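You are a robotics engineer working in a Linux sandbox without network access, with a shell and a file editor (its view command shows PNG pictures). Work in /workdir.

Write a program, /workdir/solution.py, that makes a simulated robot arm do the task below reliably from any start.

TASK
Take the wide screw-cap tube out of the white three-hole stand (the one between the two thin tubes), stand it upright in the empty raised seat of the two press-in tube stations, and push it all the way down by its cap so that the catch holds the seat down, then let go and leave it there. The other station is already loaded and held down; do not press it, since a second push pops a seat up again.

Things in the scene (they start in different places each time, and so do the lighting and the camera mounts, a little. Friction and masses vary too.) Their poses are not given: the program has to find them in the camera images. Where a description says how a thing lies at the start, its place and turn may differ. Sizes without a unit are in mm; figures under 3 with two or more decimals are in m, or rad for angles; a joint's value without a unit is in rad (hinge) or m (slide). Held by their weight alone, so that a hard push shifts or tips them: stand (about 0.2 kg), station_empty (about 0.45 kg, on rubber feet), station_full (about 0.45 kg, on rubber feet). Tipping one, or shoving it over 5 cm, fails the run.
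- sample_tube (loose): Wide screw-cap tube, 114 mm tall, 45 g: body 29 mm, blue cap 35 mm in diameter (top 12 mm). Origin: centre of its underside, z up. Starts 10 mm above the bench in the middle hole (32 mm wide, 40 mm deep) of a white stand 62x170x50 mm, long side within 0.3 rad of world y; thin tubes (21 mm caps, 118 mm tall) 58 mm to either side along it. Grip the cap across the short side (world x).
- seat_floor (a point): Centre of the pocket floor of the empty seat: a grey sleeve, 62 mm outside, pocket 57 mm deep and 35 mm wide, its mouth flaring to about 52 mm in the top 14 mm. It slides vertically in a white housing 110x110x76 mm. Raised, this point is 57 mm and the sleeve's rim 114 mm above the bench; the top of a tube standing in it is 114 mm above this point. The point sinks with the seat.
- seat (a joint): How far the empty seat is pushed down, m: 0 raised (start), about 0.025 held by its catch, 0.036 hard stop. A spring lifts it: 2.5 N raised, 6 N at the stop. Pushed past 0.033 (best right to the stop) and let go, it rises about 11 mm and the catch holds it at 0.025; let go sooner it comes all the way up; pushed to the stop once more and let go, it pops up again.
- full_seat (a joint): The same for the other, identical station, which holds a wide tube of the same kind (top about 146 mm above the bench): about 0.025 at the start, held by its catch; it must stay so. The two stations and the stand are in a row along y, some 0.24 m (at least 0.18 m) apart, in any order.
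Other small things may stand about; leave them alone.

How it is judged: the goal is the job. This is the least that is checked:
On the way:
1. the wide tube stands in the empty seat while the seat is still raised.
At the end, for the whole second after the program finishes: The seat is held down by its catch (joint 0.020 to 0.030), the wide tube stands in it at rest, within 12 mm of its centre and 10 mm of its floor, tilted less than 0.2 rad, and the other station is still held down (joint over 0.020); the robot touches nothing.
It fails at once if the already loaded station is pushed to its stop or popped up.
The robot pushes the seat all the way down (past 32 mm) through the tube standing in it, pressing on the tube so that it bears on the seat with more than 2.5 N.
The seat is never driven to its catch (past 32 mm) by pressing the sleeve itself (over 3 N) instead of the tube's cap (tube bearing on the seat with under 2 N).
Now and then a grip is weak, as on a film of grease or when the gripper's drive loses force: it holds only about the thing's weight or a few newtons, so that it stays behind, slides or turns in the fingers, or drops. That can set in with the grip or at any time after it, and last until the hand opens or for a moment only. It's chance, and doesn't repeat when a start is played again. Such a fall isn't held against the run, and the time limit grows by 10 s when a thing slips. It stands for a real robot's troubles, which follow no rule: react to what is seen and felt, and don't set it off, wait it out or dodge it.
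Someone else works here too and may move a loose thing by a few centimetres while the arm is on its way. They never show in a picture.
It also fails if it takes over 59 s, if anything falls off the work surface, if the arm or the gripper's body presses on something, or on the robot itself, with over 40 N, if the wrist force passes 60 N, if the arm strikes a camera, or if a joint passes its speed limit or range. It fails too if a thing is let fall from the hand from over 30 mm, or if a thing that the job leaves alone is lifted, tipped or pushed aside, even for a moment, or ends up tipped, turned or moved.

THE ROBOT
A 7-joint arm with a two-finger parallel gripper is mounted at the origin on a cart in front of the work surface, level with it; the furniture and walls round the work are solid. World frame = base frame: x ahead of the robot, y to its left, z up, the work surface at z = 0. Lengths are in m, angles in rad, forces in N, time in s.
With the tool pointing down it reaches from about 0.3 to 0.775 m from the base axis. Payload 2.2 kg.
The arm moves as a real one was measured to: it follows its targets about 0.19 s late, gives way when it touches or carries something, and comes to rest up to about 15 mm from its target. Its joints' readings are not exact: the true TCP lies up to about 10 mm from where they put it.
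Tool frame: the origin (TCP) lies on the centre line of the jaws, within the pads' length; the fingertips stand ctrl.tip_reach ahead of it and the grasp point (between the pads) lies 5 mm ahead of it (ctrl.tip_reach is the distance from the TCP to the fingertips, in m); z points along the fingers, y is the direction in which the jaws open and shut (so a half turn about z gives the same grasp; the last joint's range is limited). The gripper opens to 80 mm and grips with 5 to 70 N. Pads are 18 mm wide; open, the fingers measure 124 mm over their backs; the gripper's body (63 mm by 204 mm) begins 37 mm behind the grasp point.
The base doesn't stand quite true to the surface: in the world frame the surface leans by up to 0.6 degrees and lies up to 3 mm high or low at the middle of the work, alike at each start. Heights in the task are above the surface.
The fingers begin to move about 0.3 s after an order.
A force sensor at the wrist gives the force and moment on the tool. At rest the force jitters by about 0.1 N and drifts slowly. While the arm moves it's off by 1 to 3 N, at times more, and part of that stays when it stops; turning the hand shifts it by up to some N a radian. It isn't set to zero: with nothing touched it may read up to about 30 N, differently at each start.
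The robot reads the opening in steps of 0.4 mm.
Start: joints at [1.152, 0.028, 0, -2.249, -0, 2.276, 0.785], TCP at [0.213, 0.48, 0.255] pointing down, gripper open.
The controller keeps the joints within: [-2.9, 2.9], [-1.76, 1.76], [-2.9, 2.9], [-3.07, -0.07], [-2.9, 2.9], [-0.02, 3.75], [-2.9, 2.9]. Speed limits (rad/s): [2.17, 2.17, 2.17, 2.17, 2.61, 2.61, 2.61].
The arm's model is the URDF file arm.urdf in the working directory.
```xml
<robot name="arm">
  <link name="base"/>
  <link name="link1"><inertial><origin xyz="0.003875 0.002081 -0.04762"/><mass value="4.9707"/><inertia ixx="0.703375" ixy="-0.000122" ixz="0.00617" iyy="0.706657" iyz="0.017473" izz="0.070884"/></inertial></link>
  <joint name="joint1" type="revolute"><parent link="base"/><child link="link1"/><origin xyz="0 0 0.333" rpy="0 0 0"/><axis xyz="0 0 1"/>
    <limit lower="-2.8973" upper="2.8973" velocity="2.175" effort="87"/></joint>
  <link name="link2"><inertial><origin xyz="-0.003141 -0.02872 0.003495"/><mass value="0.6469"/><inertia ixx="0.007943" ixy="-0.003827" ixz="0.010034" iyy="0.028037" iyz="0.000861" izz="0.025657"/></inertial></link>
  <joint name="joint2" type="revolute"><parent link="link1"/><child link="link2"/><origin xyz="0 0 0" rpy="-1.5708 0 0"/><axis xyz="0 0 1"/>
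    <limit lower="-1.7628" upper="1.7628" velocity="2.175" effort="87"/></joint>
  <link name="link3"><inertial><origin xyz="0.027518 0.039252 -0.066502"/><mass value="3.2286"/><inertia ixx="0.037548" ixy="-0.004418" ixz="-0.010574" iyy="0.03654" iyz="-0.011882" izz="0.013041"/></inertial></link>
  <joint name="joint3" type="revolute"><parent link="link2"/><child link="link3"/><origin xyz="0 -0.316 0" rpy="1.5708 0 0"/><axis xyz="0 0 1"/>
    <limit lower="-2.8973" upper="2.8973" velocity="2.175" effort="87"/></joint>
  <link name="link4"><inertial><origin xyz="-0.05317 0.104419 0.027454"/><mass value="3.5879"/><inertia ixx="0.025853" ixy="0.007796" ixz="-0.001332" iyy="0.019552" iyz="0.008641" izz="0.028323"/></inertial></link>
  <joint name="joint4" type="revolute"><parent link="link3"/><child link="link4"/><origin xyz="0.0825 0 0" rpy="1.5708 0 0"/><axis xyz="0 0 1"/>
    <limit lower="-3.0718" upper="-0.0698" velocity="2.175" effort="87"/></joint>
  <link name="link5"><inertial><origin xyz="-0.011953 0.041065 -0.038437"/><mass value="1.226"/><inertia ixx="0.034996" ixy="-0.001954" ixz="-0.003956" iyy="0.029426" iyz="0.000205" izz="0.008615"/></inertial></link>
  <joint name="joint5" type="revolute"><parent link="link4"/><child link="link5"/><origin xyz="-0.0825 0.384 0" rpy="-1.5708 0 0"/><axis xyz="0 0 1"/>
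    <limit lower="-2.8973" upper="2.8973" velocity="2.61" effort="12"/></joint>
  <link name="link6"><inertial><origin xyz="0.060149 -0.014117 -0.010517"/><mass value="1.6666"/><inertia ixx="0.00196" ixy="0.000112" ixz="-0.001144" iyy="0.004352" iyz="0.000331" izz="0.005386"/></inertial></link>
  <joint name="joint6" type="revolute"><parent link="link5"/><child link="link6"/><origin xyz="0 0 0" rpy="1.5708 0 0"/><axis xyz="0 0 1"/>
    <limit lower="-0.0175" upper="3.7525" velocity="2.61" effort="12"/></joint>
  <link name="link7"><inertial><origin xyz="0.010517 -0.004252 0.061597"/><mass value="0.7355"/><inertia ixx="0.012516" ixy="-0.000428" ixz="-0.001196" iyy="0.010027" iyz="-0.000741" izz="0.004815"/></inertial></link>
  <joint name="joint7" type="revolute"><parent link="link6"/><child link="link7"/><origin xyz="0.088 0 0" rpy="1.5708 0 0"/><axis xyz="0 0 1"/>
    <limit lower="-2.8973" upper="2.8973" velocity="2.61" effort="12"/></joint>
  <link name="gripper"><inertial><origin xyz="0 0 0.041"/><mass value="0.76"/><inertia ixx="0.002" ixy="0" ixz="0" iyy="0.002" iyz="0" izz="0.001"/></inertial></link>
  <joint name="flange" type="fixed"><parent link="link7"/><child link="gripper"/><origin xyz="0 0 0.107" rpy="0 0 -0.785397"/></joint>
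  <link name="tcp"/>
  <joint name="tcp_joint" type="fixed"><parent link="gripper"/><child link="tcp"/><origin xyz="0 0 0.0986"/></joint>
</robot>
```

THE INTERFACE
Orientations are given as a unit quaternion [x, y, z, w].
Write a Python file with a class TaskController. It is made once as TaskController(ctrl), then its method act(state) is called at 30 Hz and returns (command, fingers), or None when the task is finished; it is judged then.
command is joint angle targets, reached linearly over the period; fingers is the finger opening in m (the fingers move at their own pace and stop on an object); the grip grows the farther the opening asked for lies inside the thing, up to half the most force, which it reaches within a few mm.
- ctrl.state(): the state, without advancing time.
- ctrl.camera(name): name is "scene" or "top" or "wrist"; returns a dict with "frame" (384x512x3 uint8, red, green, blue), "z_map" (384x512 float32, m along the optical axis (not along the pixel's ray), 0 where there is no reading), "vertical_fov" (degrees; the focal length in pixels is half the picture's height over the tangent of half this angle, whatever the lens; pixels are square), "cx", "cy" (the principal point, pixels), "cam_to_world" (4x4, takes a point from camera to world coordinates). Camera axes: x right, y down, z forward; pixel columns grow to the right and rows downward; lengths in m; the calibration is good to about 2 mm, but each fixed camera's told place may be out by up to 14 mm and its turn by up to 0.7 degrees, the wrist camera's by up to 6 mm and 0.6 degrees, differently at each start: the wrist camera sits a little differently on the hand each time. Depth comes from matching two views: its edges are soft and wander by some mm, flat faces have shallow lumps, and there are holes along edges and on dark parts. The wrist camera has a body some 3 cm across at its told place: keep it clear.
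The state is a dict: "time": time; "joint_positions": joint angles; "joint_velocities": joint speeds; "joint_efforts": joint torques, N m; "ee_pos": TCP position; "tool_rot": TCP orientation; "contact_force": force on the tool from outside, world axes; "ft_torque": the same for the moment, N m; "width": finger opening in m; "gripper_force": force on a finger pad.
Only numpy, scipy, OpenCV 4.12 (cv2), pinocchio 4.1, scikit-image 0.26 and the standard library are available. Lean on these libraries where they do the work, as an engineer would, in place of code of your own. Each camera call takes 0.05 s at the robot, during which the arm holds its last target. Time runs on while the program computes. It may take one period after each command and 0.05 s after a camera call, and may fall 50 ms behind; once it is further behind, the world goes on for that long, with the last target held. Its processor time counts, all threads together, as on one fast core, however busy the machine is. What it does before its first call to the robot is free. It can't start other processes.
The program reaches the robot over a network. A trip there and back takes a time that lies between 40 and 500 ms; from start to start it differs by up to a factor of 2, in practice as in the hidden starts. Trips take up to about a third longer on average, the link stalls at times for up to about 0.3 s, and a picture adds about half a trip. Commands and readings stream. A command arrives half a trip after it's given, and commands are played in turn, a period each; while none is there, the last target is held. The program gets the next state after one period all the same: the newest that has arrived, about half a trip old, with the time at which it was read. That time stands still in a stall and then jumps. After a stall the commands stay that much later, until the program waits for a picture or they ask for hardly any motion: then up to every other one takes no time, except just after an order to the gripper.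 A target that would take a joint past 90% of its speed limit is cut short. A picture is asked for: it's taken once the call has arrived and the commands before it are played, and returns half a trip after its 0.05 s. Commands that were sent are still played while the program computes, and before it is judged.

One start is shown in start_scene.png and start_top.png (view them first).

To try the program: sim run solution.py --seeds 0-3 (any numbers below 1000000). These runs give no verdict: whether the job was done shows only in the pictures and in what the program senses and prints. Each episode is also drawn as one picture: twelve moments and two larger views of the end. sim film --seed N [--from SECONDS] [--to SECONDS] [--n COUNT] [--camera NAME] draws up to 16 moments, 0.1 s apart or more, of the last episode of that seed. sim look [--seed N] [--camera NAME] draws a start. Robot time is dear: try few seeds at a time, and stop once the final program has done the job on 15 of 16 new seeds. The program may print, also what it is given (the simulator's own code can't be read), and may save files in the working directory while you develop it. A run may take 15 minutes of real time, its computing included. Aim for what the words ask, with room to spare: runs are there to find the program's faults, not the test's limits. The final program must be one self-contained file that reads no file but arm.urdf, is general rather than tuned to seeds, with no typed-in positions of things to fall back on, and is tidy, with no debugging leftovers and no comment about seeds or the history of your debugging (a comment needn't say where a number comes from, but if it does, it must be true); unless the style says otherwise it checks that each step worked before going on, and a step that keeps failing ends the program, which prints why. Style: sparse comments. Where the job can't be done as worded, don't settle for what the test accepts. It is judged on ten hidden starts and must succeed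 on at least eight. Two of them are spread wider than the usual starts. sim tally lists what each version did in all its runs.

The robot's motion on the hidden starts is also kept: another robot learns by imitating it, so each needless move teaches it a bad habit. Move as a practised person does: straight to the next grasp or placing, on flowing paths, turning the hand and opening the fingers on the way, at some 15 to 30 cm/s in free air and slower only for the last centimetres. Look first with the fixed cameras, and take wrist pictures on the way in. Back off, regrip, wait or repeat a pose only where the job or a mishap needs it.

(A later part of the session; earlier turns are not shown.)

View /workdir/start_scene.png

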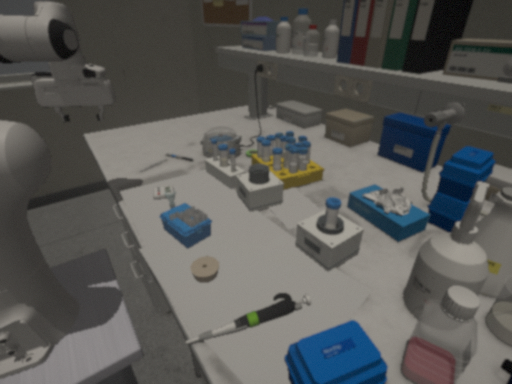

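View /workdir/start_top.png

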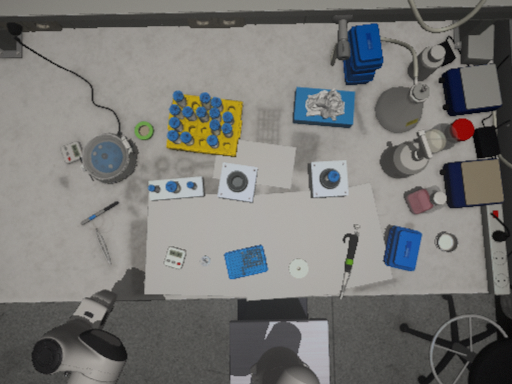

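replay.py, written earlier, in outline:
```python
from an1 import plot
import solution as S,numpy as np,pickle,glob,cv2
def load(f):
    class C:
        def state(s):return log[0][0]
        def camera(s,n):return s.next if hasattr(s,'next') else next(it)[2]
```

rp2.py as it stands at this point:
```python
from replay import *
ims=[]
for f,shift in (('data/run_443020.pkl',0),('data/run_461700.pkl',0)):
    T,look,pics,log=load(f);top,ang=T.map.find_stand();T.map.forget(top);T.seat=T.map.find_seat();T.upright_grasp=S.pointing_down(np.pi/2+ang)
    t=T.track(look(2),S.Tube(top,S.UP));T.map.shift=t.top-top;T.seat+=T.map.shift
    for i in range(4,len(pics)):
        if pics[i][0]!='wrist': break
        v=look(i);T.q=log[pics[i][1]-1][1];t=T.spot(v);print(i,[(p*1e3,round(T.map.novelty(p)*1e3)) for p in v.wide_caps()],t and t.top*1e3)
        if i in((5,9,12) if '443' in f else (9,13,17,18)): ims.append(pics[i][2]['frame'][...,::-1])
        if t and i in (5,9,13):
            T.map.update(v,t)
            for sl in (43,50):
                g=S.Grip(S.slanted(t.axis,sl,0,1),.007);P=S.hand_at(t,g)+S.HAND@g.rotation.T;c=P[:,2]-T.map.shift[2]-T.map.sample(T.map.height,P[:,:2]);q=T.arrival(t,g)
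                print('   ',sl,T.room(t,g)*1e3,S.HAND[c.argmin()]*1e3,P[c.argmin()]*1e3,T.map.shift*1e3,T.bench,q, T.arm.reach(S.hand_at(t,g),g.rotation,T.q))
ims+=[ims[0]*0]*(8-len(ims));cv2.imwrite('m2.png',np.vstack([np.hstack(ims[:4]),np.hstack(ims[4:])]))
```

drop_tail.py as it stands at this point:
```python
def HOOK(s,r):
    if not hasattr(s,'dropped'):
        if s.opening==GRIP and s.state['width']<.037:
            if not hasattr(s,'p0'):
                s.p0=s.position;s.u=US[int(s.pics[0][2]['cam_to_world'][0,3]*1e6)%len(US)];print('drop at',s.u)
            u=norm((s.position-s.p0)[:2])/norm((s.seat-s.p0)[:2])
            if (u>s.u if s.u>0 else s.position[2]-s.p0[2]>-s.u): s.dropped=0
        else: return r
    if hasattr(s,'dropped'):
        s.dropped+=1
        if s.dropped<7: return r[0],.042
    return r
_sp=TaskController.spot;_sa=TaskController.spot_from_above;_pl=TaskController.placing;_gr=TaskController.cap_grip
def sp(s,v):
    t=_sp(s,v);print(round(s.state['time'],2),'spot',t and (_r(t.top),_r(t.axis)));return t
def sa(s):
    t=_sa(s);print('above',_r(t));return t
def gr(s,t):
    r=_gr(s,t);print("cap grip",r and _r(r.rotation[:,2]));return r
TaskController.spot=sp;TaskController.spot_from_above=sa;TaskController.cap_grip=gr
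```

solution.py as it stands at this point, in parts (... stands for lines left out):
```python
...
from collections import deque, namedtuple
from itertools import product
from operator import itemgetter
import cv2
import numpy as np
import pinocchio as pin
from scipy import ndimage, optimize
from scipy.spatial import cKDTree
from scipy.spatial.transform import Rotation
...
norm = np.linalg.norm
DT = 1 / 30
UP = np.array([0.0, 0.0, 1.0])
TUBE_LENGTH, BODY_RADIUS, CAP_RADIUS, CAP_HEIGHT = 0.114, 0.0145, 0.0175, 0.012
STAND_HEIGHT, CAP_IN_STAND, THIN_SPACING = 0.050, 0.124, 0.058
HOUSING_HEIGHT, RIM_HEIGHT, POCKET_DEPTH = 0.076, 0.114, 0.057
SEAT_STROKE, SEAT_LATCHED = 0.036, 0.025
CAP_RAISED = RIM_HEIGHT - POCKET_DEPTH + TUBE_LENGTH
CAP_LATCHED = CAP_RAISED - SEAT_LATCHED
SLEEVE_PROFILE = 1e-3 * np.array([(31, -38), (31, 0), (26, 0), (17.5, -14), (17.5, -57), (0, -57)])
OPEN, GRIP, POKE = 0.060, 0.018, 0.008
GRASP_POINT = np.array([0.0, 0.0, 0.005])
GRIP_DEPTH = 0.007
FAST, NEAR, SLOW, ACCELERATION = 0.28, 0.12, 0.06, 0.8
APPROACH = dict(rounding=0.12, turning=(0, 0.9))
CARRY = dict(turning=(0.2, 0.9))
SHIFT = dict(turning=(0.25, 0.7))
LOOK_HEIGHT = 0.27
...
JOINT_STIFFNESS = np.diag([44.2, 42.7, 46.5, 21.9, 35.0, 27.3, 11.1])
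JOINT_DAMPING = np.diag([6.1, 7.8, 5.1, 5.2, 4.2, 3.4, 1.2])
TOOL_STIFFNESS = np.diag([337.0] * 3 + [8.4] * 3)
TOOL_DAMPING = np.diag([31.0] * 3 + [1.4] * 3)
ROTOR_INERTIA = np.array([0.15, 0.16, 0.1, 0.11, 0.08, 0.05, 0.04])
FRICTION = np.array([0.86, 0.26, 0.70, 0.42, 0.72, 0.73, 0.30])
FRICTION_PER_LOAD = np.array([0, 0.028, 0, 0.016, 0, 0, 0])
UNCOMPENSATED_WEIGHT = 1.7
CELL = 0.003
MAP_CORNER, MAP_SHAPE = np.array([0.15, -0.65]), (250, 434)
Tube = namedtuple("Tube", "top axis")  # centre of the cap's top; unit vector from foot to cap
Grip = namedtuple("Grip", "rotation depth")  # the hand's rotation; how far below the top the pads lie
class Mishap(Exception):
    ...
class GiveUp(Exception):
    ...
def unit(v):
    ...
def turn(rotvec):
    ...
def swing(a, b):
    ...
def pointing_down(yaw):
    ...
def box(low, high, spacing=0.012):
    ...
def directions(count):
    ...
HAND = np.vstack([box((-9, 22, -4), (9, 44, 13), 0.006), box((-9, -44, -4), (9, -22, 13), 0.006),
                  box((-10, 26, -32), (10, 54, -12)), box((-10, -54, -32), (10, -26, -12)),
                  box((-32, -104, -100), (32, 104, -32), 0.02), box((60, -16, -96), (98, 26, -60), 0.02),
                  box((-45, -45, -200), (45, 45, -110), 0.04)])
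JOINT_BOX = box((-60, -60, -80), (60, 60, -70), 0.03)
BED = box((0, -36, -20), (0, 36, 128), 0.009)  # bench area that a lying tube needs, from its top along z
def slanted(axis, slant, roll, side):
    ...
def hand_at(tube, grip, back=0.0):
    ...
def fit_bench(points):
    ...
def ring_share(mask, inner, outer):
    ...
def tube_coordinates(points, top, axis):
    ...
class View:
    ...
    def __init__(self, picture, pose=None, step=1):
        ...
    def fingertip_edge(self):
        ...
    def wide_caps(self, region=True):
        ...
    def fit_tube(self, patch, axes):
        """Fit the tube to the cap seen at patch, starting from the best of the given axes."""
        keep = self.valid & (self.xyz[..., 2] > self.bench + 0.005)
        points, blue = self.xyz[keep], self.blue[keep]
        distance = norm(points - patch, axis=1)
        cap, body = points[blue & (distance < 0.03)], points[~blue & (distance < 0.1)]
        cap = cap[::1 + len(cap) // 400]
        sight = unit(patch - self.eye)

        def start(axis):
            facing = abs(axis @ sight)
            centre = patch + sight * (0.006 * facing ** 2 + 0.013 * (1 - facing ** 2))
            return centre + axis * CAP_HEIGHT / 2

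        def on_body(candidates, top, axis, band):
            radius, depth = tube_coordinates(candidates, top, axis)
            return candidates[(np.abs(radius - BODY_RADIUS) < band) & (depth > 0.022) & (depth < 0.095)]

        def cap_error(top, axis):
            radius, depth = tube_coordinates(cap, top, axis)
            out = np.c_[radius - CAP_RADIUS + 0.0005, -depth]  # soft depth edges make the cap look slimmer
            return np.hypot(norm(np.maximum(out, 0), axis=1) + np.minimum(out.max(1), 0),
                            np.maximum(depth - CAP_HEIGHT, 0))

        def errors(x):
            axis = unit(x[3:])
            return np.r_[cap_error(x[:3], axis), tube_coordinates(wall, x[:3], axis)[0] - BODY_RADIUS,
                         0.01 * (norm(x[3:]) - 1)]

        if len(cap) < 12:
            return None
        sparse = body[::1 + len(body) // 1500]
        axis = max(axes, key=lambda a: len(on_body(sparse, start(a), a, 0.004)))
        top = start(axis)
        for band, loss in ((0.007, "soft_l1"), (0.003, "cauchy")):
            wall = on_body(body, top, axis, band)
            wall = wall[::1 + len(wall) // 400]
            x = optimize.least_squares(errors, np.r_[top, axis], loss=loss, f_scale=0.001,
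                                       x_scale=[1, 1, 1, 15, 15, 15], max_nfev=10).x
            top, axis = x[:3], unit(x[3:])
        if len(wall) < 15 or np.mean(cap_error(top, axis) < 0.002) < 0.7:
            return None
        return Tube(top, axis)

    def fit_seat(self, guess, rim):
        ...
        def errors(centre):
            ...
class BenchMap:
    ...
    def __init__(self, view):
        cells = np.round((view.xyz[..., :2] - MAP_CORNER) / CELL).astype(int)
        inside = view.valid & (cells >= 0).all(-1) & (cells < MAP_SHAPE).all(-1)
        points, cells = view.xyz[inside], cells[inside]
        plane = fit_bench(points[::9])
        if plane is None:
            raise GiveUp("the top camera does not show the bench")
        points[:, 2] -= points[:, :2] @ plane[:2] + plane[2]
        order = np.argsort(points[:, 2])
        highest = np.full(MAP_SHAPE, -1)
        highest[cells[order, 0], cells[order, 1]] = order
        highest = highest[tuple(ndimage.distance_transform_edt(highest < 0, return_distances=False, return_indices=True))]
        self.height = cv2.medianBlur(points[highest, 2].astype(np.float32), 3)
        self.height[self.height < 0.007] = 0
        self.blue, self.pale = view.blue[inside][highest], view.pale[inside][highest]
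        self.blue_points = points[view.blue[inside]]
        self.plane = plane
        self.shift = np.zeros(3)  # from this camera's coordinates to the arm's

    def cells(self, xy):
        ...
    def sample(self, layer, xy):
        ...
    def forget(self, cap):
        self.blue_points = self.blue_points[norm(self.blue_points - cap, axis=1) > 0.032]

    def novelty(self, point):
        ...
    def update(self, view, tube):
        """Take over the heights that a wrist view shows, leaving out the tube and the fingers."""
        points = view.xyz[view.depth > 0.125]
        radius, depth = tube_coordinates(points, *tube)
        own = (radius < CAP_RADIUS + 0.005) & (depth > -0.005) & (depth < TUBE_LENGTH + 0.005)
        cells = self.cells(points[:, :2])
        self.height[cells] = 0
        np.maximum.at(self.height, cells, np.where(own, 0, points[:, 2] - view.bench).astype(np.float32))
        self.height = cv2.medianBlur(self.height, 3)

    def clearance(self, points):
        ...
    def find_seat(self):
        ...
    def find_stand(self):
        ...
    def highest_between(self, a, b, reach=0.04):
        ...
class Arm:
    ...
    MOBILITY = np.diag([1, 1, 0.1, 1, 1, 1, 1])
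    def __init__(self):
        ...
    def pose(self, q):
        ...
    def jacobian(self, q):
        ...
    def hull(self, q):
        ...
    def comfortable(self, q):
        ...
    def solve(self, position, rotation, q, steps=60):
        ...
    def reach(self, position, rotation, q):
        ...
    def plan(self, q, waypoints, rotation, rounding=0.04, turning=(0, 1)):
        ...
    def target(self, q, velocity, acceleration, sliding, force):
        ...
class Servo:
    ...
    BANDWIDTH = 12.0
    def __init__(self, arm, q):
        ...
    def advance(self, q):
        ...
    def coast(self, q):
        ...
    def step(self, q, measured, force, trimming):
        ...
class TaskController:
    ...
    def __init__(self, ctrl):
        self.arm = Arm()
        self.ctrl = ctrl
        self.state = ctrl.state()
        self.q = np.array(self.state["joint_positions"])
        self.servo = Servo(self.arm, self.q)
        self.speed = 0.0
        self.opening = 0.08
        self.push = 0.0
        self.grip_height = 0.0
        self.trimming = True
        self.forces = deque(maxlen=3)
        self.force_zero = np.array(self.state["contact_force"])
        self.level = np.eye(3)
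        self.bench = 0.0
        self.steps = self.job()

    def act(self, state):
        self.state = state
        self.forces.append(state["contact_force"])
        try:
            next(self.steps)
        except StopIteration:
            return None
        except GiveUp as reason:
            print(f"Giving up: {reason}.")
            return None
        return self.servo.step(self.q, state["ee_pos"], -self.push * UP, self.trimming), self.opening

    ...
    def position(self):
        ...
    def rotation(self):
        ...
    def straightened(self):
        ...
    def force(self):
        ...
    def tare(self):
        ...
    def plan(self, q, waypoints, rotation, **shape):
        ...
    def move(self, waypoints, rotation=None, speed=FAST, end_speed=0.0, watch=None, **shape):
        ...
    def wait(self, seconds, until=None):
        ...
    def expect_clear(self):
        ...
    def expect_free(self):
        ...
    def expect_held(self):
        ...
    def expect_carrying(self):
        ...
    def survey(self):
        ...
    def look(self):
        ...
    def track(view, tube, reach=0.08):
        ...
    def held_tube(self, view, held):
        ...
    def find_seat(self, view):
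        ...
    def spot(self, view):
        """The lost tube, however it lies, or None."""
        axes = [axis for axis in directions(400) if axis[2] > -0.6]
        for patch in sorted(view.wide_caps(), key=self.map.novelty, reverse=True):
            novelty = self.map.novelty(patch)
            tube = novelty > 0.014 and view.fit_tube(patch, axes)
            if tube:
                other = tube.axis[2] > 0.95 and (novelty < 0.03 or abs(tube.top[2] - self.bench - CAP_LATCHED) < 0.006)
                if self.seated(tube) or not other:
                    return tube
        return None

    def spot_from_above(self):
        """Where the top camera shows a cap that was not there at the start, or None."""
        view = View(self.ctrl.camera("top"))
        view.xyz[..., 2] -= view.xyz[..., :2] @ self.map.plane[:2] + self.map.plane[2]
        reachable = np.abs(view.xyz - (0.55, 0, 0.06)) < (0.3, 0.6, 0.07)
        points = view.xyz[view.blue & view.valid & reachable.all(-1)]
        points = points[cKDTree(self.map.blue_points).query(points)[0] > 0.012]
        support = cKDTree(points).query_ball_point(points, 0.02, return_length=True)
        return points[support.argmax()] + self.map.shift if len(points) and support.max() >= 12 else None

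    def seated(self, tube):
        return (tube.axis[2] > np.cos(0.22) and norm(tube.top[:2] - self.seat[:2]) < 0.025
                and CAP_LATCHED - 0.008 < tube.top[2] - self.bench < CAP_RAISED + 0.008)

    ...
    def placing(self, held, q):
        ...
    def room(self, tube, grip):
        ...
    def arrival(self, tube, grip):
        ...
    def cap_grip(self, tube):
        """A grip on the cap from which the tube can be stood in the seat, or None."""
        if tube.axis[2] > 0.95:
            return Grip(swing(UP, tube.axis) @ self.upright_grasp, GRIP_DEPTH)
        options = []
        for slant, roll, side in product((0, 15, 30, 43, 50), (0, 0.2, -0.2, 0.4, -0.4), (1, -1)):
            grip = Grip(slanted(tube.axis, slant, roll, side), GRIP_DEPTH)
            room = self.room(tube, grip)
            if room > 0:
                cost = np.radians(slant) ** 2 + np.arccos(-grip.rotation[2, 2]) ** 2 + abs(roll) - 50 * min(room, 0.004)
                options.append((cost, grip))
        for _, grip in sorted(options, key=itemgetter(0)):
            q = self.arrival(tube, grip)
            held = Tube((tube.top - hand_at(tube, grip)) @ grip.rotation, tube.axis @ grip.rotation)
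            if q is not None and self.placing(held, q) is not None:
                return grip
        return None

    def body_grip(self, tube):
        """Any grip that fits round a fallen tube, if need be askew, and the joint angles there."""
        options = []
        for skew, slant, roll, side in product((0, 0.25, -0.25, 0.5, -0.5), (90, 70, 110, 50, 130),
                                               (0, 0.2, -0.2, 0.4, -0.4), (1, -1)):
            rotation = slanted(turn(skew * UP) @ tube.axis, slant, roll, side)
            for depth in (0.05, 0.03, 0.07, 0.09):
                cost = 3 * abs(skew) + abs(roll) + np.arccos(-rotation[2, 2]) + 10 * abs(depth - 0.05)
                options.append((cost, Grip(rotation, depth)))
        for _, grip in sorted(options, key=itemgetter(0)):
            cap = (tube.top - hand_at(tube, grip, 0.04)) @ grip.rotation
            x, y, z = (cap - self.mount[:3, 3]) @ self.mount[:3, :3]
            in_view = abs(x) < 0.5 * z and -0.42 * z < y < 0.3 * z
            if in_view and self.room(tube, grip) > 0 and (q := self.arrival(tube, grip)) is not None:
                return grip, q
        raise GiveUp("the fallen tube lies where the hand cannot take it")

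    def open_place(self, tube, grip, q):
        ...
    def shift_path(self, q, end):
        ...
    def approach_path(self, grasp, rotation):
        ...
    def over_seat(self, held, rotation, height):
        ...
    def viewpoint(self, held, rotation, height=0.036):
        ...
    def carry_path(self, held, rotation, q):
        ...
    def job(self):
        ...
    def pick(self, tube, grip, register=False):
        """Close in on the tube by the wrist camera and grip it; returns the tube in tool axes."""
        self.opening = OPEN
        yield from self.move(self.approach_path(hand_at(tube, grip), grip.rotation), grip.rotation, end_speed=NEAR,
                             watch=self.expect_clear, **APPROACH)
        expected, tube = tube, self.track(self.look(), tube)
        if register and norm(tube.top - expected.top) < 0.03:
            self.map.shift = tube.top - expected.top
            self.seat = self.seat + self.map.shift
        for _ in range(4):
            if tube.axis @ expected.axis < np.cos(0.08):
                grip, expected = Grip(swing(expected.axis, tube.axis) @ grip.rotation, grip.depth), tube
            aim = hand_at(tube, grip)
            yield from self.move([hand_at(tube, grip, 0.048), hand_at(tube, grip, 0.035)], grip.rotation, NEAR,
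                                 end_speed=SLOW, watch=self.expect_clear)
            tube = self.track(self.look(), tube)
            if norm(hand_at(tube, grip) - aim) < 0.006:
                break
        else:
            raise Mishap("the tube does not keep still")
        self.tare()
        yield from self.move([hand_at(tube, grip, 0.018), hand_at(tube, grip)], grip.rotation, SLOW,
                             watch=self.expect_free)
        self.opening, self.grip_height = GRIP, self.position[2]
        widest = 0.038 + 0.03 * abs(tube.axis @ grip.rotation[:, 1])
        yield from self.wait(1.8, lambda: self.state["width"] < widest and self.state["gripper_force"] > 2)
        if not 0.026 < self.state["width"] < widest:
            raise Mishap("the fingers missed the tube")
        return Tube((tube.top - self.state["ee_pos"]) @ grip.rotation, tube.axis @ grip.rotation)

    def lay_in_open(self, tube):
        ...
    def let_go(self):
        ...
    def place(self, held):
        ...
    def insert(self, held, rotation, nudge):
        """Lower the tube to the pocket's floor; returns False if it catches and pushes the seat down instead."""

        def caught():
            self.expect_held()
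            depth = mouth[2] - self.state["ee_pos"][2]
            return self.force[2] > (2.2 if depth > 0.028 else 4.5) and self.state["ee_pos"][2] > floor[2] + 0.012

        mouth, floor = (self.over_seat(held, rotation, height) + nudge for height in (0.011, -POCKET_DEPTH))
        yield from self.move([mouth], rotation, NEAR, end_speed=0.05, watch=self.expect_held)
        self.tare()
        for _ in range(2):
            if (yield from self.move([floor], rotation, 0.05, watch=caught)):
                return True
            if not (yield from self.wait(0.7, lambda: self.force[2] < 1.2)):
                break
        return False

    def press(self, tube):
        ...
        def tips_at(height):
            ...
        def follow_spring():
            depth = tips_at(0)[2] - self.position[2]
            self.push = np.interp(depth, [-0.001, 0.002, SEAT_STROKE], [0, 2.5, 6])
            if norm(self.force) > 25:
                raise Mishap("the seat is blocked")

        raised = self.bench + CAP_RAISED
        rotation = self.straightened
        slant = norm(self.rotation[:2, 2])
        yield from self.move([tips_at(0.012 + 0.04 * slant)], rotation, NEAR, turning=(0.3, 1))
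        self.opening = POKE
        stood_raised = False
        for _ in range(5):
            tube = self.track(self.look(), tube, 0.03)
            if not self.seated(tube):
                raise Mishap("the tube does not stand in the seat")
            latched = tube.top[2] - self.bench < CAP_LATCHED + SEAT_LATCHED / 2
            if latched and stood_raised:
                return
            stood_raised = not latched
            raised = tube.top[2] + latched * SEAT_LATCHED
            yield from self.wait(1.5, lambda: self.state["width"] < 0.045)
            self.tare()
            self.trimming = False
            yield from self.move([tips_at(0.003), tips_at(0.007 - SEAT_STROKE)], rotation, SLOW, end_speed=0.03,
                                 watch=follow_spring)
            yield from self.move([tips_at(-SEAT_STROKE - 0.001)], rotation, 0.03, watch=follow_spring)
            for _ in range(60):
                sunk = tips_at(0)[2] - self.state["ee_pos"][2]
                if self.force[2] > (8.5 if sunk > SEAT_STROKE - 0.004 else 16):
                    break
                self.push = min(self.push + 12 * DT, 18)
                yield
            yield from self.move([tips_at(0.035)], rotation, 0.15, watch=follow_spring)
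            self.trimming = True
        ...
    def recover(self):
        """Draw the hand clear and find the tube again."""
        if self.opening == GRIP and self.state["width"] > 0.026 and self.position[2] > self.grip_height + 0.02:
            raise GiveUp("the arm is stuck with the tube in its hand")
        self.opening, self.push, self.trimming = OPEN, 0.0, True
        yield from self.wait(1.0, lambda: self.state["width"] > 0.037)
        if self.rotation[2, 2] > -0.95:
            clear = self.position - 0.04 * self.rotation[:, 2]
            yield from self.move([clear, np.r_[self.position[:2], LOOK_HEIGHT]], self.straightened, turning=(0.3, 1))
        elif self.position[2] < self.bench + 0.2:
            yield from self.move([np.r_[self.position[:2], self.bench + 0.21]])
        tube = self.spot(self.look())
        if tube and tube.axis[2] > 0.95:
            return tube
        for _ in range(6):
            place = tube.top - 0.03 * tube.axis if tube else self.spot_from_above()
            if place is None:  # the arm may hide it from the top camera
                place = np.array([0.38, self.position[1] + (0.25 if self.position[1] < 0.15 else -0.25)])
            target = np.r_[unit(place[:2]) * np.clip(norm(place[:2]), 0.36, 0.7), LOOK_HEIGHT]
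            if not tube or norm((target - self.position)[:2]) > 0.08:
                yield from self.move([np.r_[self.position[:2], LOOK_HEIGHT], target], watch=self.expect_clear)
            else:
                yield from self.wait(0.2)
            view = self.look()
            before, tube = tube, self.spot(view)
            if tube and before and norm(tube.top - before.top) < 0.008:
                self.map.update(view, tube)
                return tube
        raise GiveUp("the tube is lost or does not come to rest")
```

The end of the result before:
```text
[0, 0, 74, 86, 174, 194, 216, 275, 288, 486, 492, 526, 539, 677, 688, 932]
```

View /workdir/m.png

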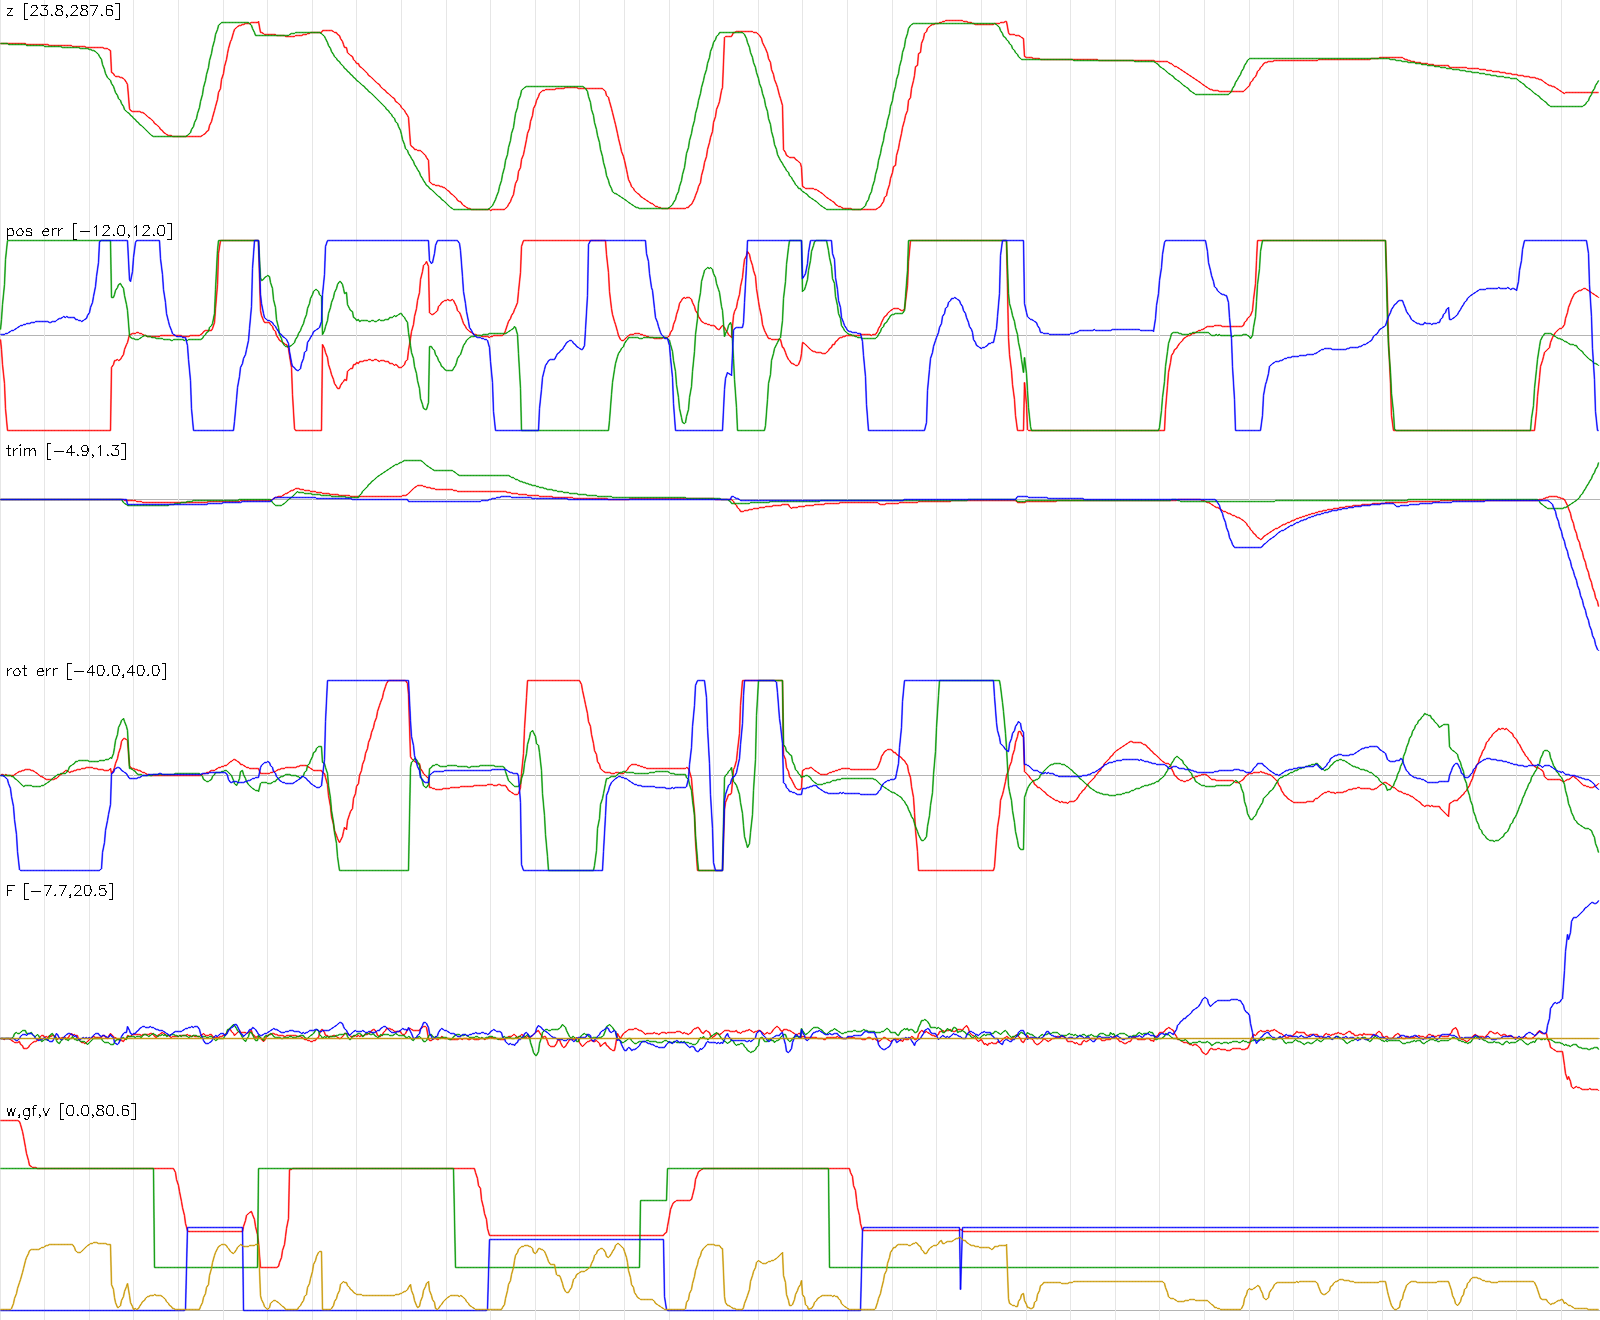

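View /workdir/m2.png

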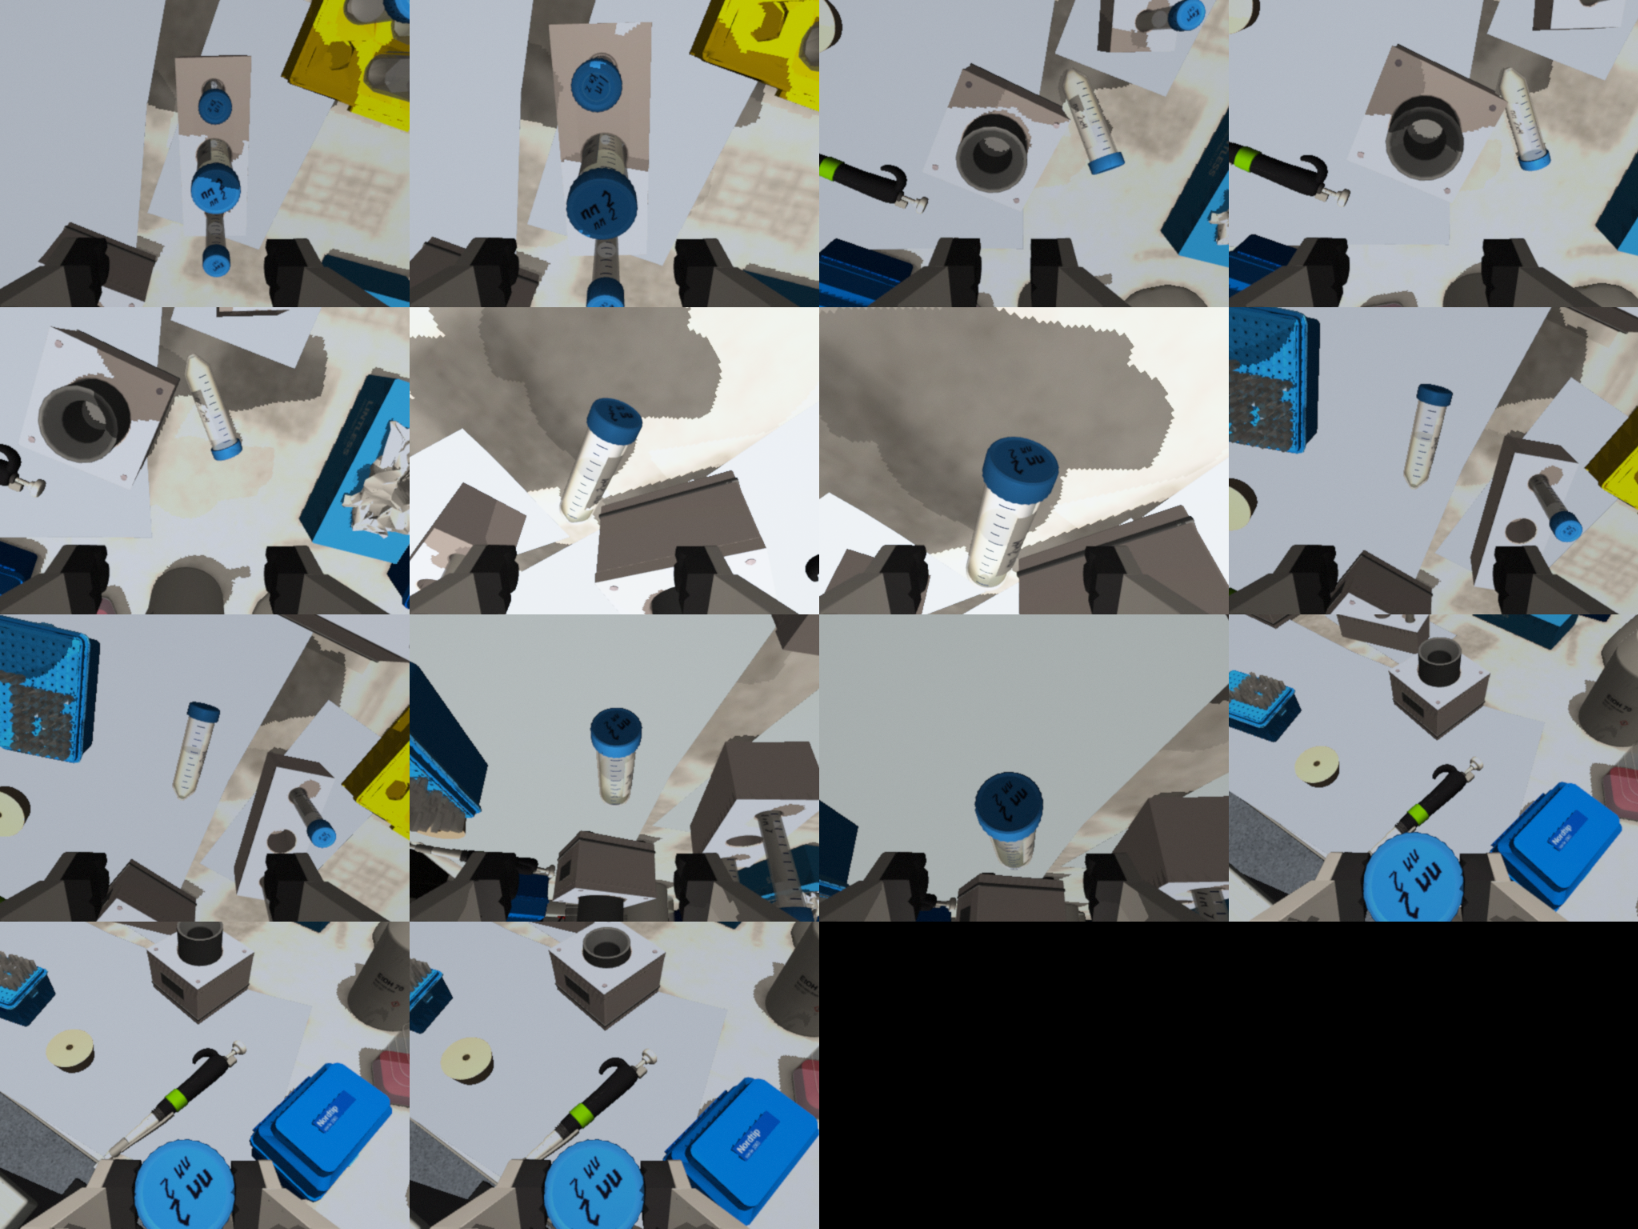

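```bash
cd /workdir; python3 - <<'E'
s=open('solution.py').read()
def rep(a,b):
    global s
    assert s.count(a)==1,a
    s=s.replace(a,b)
rep('''(0, 0.2, -0.2, 0.4, -0.4), (1, -1)):
            grip = Grip(slanted(tube.axis, slant, roll, side), GRIP_DEPTH)
''','''(0, 0.2, -0.2, 0.4, -0.4), (1, -1)):
            if side < 0 < slant:  # the camera would not see the held tube
                continue
            grip = Grip(slanted(tube.axis, slant, roll, side), GRIP_DEPTH)
''')
rep('''            depth = mouth[2] - self.state["ee_pos"][2]
            return self.force[2] > (2.2 if depth > 0.028 else 4.5) and self''','''            return self.force[2] > 2.2 and self''')
rep('''        for _ in range(2):
            if (yield from self.move([floor]''','''        for _ in range(3):
            if (yield from self.move([floor]''')
rep('''        return self.servo.step(self.q, state["ee_pos"], -self.push * UP, self.trimming), self.opening''','''        free = self.push == 0 and norm(self.force) < 2.5
        return self.servo.step(self.q, state["ee_pos"], -self.push * UP, trimming=free), self.opening''')
s=s.replace('            self.trimming = False\n','').replace('            self.trimming = True\n','').replace('        self.trimming = True\n','')
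rep('self.opening, self.push, self.trimming = OPEN, 0.0, True','self.opening, self.push = OPEN, 0.0')
open('solution.py','w').write(s)
E
mk(){ (cat solution.py dbg_tail.py; echo "US=$1"; cat drop_tail.py) > drop.py; }; mk "[-0.0001]"; sed -i 's/^            if (u>s.u if/            if (s.u<0 or u>s.u if/; s/^            if (s.u<0 or u>s.u if s.u>0 else s.position\[2\]-s.p0\[2\]>-s.u)/            if s.u<0 or u>s.u/' drop.py; python3 -c "import drop" && sim run drop.py --seeds 11;  mk "[0.75]"; sim run drop.py --seeds 12;  mk "[0.2]"; sim run drop.py --seeds 5
```

```text
seed 11: ran (19.08 s, 0.07 s of it while the program computed)
  peaks (forces smoothed over 0.04 s; joint_speed as a share of its limit): {'wrist_N': 2.5, 'joint_speed': 0.5}
  printed:
    cap grip [0.0, 0.0, -1000.0]
    2.24 track [618.4, 313.3, 129.1] [-1.9, -14.6] h 123.8 hand [579.8, 326.6, 236.4]
    2.84 track [619.0, 313.8, 129.5] [0.1, -5.5] h 123.7 hand [612.8, 314.9, 183.1]
    drop at -0.0001
    Mishap at 5.1 s: the tube slipped out of the fingers.
    6.2 spot None
    above None
    8.0 spot None
    above [623.8, 314.3, 124.1]
    10.06 spot None
    above None
    11.93 spot None
    above [615.4, 305.8, 120.2]
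    13.84 spot None
    above None
    15.81 spot None
    above [617.5, 307.6, 127.1]
    17.68 spot None
    Giving up: the tube is lost or does not come to rest.
    data/run_439698.pkl
seed 11 drawn, picture: /workdir/pics/film_32_11.png
1 run
seed 12: ran (13.05 s)
  peaks (forces smoothed over 0.04 s; joint_speed as a share of its limit): {'wrist_N': 12.05, 'joint_speed': 0.39}
  printed:
    cap grip [0.0, 0.0, -1000.0]
    2.66 track [555.5, 112.6, 127.8] [13.2, -10.9] h 123.0 hand [540.6, 141.8, 234.8]
    3.47 track [555.4, 113.6, 127.7] [2.5, -3.0] h 123.1 hand [555.4, 117.0, 181.8]
    drop at 0.75
    6.87 held [0.6, 0.1, -2.0] [-3.2, 2.2] -> [1.0, -0.7, 6.3] [-0.5, -9.8] seat [493.3, -155.3, 117.8] [495.8, -154.5, 117.1]
    Mishap at 7.3 s: the tube slipped out of the fingers.
    8.18 spot ([497.2, -152.7, 174.2], [158.8, -113.0, 980.8])
    8.93 track [495.5, -154.8, 173.7] [69.4, -36.5] h 170.5 hand [495.5, -154.9, 220.1]
    11.7 track [496.8, -153.3, 148.7] [13.7, -0.3] h 145.6 hand [497.7, -154.1, 202.0]
    The tube stands in the seat and the catch holds.
    data/run_443371.pkl
seed 12 drawn, picture: /workdir/pics/film_33_12.png
1 run
seed 5: ran (50.38 s, 1.01 s of it while the program computed)
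  peaks (forces smoothed over 0.04 s; joint_speed as a share of its limit): {'wrist_N': 12.99, 'joint_speed': 0.55}
  printed:
    cap grip [0.0, 0.0, -1000.0]
    3.24 track [636.2, 47.1, 128.1] [-0.4, -0.5] h 123.4 hand [620.2, 63.8, 234.4]
    3.92 track [636.6, 47.9, 128.1] [1.2, -0.7] h 123.3 hand [636.1, 47.8, 175.0]
    drop at 0.2
    Mishap at 7.1 s: the tube slipped out of the fingers.
    8.01 spot ([664.5, -179.2, 20.3], [540.1, -841.1, 27.9])
    8.97 spot ([663.6, -181.0, 21.6], [527.3, -849.1, 32.7])
    cap grip None
    cap grip None
    cap grip None
    cap grip None
    cap grip None
    cap grip None
    cap grip [-326.8, 526.3, -785.0]
    11.72 track [664.6, -180.0, 20.8] [536.2, -843.5] h 17.3 hand [666.3, -174.6, 137.8]
    12.38 track [665.4, -179.8, 20.8] [536.5, -843.2] h 17.5 hand [663.0, -167.7, 79.0]
    21.75 spot ([409.4, 386.6, 21.5], [536.2, -843.6, 30.0])
    22.24 spot None
    above [410.4, 388.4, 25.3]
    23.04 spot ([408.9, 386.6, 21.8], [532.7, -845.7, 31.0])
    23.49 spot ([409.2, 386.3, 21.7], [535.7, -843.9, 28.5])
    cap grip None
    cap grip [-332.0, 523.0, -785.0]
    25.0 track [408.2, 387.0, 20.0] [545.6, -837.5] h 17.2 hand [400.5, 397.6, 130.7]
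    25.68 track [408.7, 388.1, 19.8] [547.8, -836.1] h 17.0 hand [389.5, 413.9, 66.1]
    32.12 spot ([441.0, 418.7, 22.3], [549.2, -835.0, 33.4])
    32.54 spot ([440.5, 418.5, 22.5], [546.5, -836.9, 30.0])
    cap grip [-338.7, 518.7, -785.0]
    36.24 track [437.4, 417.2, 20.2] [548.2, -835.8] h 17.2 hand [466.4, 377.8, 125.0]
    36.93 track [438.2, 418.1, 20.3] [551.9, -833.4] h 17.2 hand [454.0, 393.1, 67.8]
    41.78 held [-5.4, 0.2, 0.3] [-766.4, 6.5] -> [-4.9, -0.7, 0.9] [-768.9, -13.1] seat [527.2, -146.0, 118.1] [531.8, -149.8, 119.5]
    42.28 held [-4.9, -0.7, 0.9] [-768.9, -13.1] -> [-4.7, -0.8, 0.9] [-768.2, -15.0] seat [531.8, -149.8, 119.5] [531.8, -150.1, 119.3]
    45.7 track [531.3, -150.9, 174.0] [-1.4, 1.7] h 170.7 hand [534.3, -155.8, 219.3]
    48.94 track [531.7, -149.8, 148.6] [-1.0, 3.2] h 145.8 hand [533.9, -150.5, 202.3]
    The tube stands in the seat and the catch holds.
    data/run_443020.pkl
seed 5 drawn, picture: /workdir/pics/film_34_5.png
1 run
```

```bash
cd /workdir; cat > rp2.py <<'E'
from replay import *
ims=[]
for f,idx in (('data/run_439698.pkl',(4,8,12)),('data/run_443020.pkl',(10,12,13))):
    T,look,pics,log=load(f);top,ang=T.map.find_stand();T.map.forget(top);T.seat=T.map.find_seat();T.upright_grasp=S.pointing_down(np.pi/2+ang)
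    t=T.track(look(2),S.Tube(top,S.UP));T.map.shift=t.top-top;T.seat+=T.map.shift
    for i in idx:
        v=look(i);T.q=log[pics[i][1]-1][1];t=T.spot(v);print(i,[(p*1e3,round(T.map.novelty(p)*1e3),v.fit_tube(p,S.directions(400)[:320]),v.fit_tube(p,[S.UP])) for p in v.wide_caps() if T.map.novelty(p)>.01],t and t.top*1e3)
        ims.append(pics[i][2]['frame'][...,::-1])
        if t and i==13:
            T.map.update(v,t)
            for sl in (43,50):
                g=S.Grip(S.slanted(t.axis,sl,0,1),.007);q=T.arrival(t,g);r=T.arm.reach(S.hand_at(t,g),g.rotation,T.q)
                print('   ',sl,T.room(t,g)*1e3,q,r,T.arm.comfortable(r),T.map.clearance(T.arm.hull(r)),T.q)
                P=S.hand_at(t,g)+S.HAND@g.rotation.T;c=P[:,2]-T.map.shift[2]-T.map.sample(T.map.height,P[:,:2]);print(P[c.argmin()]*1e3)
ims+=[ims[0]*0]*(8-len(ims));cv2.imwrite('m2.png',np.vstack([np.hstack(ims[:4]),np.hstack(ims[4:])]))
E
python3 rp2.py
```

View /workdir/m2.png

```text
4 [(array([617.7, 313.2, 128.8]), 35, None, Tube(top=array([0.6, 0.3, 0.1]), axis=array([ 0., -0.,  1.])))] None
8 [(array([775.8, 319. ,  78.8]), 14, None, None), (array([618.8, 315.1, 129.3]), 36, None, Tube(top=array([0.6, 0.3, 0.1]), axis=array([ 0., -0.,  1.])))] None
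12 [(array([618.6, 314.8, 129.2]), 36, None, Tube(top=array([0.6, 0.3, 0.1]), axis=array([-0., -0.,  1.])))] None
10 [(array([407.9, 391.4,  35. ]), 185, None, None)] None
12 [(array([406.9, 390.4,  32.1]), 186, Tube(top=array([0.4, 0.4, 0. ]), axis=array([ 0.5, -0.8,  0. ])), None)] [408.9 386.6  21.8]
13 [(array([407.2, 389.2,  31.1]), 186, Tube(top=array([0.4, 0.4, 0. ]), axis=array([ 0.5, -0.8,  0. ])), None)] [409.2 386.3  21.7]
    43 -221.9881928301304 None [ 0.6  0.7 -0.  -2.   1.2  2.3 -1.8] True -0.22197921060651385 [ 0.9  0.1 -0.2 -2.1  0.   2.2  2.3]
[369.9 376.3  15.9]
    50 -222.64009098975407 None [ 0.7  0.6 -0.  -2.   1.1  2.4 -1.7] True -0.22264021249819682 [ 0.9  0.1 -0.2 -2.1  0.   2.2  2.3]
[370.3 375.7  15.2]
```

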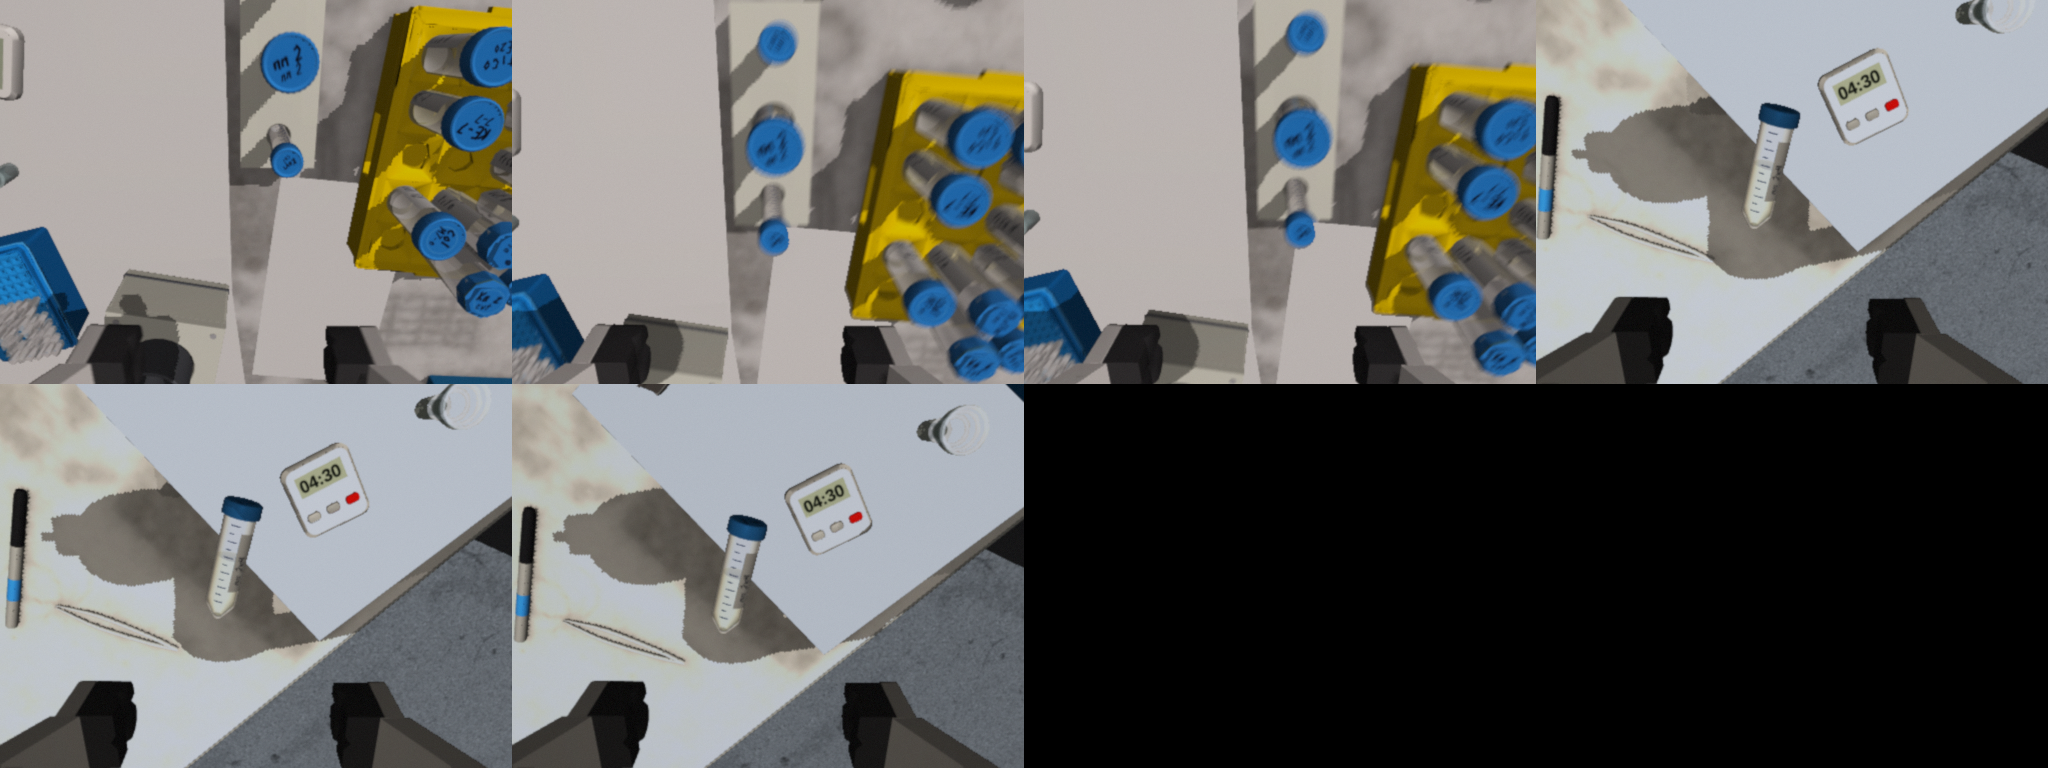

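```bash
cd /workdir; python3 - <<'E'
s=open('solution.py').read()
def rep(a,b):
    global s
    assert s.count(a)==1,a
    s=s.replace(a,b)
rep('''        if len(wall) < 15 or np.mean(cap_error(top, axis) < 0.002) < 0.7:''','''        body_missing = len(wall) < 15 and abs(axis @ sight) < 0.95
        if body_missing or np.mean(cap_error(top, axis) < 0.002) < 0.7:''')
rep('''        points = view.xyz[view.depth > 0.125]
''','''        fingers = ndimage.binary_dilation(view.valid & (view.depth < 0.125), iterations=6)
        points = view.xyz[view.valid & ~fingers]
''')
rep('''        inside = view.valid & (cells >= 0).all(-1) & (cells < MAP_SHAPE).all(-1)
''','''        robot = ndimage.binary_dilation(view.valid & (view.xyz[..., 0] < 0.4) & (view.xyz[..., 2] > 0.2), iterations=3)
        inside = view.valid & ~robot & (cells >= 0).all(-1) & (cells < MAP_SHAPE).all(-1)
''')
rep('norm(self.blue_points - cap, axis=1) > 0.032','norm((self.blue_points - cap)[:, :2], axis=1) > 0.03')
a=s.index('        for patch in sorted(view.wide_caps()');b=s.index('    def spot_from_above')
s=s[:a]+'''        for patch in sorted(view.wide_caps(), key=self.map.novelty, reverse=True):
            novelty = 1.0 if norm(patch - self.last_gripped) < 0.02 else self.map.novelty(patch)
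            tube = novelty > 0.014 and (view.fit_tube(patch, axes) or view.fit_tube(patch, [UP]))
            if tube:
                other = tube.axis[2] > 0.95 and (novelty < 0.03 or abs(tube.top[2] - self.bench - CAP_LATCHED) < 0.006)
                if self.seated(tube) or not other:
                    return tube
        return None

'''+s[b:]
rep('        self.grip_height = 0.0\n','        self.last_gripped = np.zeros(3)\n')
rep('self.opening, self.grip_height = GRIP, self.position[2]','self.opening, self.last_gripped = GRIP, tube.top')
rep('self.position[2] > self.grip_height + 0.02','self.position[2] > self.last_gripped[2] + 0.025')
rep('tube.axis[2] > np.cos(0.22) and','tube.axis[2] > 0.95 and')
open('solution.py','w').write(s)
E
cat > rp3.py <<'E'
from replay import *
for f in sorted(glob.glob('data/run*')):
    T,look,pics,log=load(f);top,ang=T.map.find_stand();T.map.forget(top);T.seat=T.map.find_seat()
    t=T.track(look(2),S.Tube(top,S.UP));T.map.shift=t.top-top;T.seat+=T.map.shift;out=[]
    for i in range(2,len(pics)):
        if pics[i][0]!='wrist' or .026<log[pics[i][1]-1][0]['width']<.04 and log[pics[i][1]-1][0]['gripper_force']>5: continue
        v=look(i);t=T.spot(v)
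        out.append(f'{i}:'+('%.0f/%.2f'%(t.top[2]*1e3,t.axis[2]) if t else 'NONE(%d)'%sum(T.map.novelty(p)>.02 for p in v.wide_caps())))
    print(f,*out)
E
python3 rp3.py
```

```text
data/run_439698.pkl 2:129/0.99 3:129/0.99 4:129/1.00 6:NONE(0) 8:129/1.00 10:NONE(0) 12:129/1.00 14:NONE(0) 16:129/1.00
data/run_441716.pkl 2:128/1.00 3:128/1.00 4:22/0.03 5:23/0.04 6:23/0.03 7:22/0.03 8:20/0.03 9:20/0.03 10:20/0.03 11:20/0.03 14:175/0.97 15:150/1.00
data/run_443020.pkl 2:128/1.00 3:128/1.00 4:82/0.52 5:20/0.03 6:22/0.03 7:21/0.03 8:21/0.03 9:21/0.03 10:NONE(1) 12:22/0.03 13:22/0.03 14:NONE(1) 15:21/0.06 16:22/0.03 17:23/0.03 18:20/0.03 19:20/0.03 22:174/1.00 23:149/1.00
data/run_443371.pkl 2:128/1.00 3:128/1.00 5:175/0.99 6:174/0.98 7:174/0.97 8:149/1.00
data/run_445674.pkl 2:127/0.99 3:127/1.00 6:175/1.00 7:150/1.00
data/run_447229.pkl 2:128/1.00 3:129/1.00 4:21/0.03 5:22/0.03 6:20/0.03 7:20/0.03 10:174/0.96 11:149/1.00
data/run_456205.pkl 2:127/1.00 3:126/1.00 6:175/1.00 7:150/1.00
data/run_461700.pkl 2:127/1.00 3:127/1.00 4:22/0.03 5:22/0.03 6:21/0.03 7:21/0.03 8:22/0.03 9:22/0.03 10:22/0.03 11:21/0.03 12:20/0.03 13:21/0.03 14:19/0.03 15:18/0.03 18:176/1.00 19:150/1.00
```

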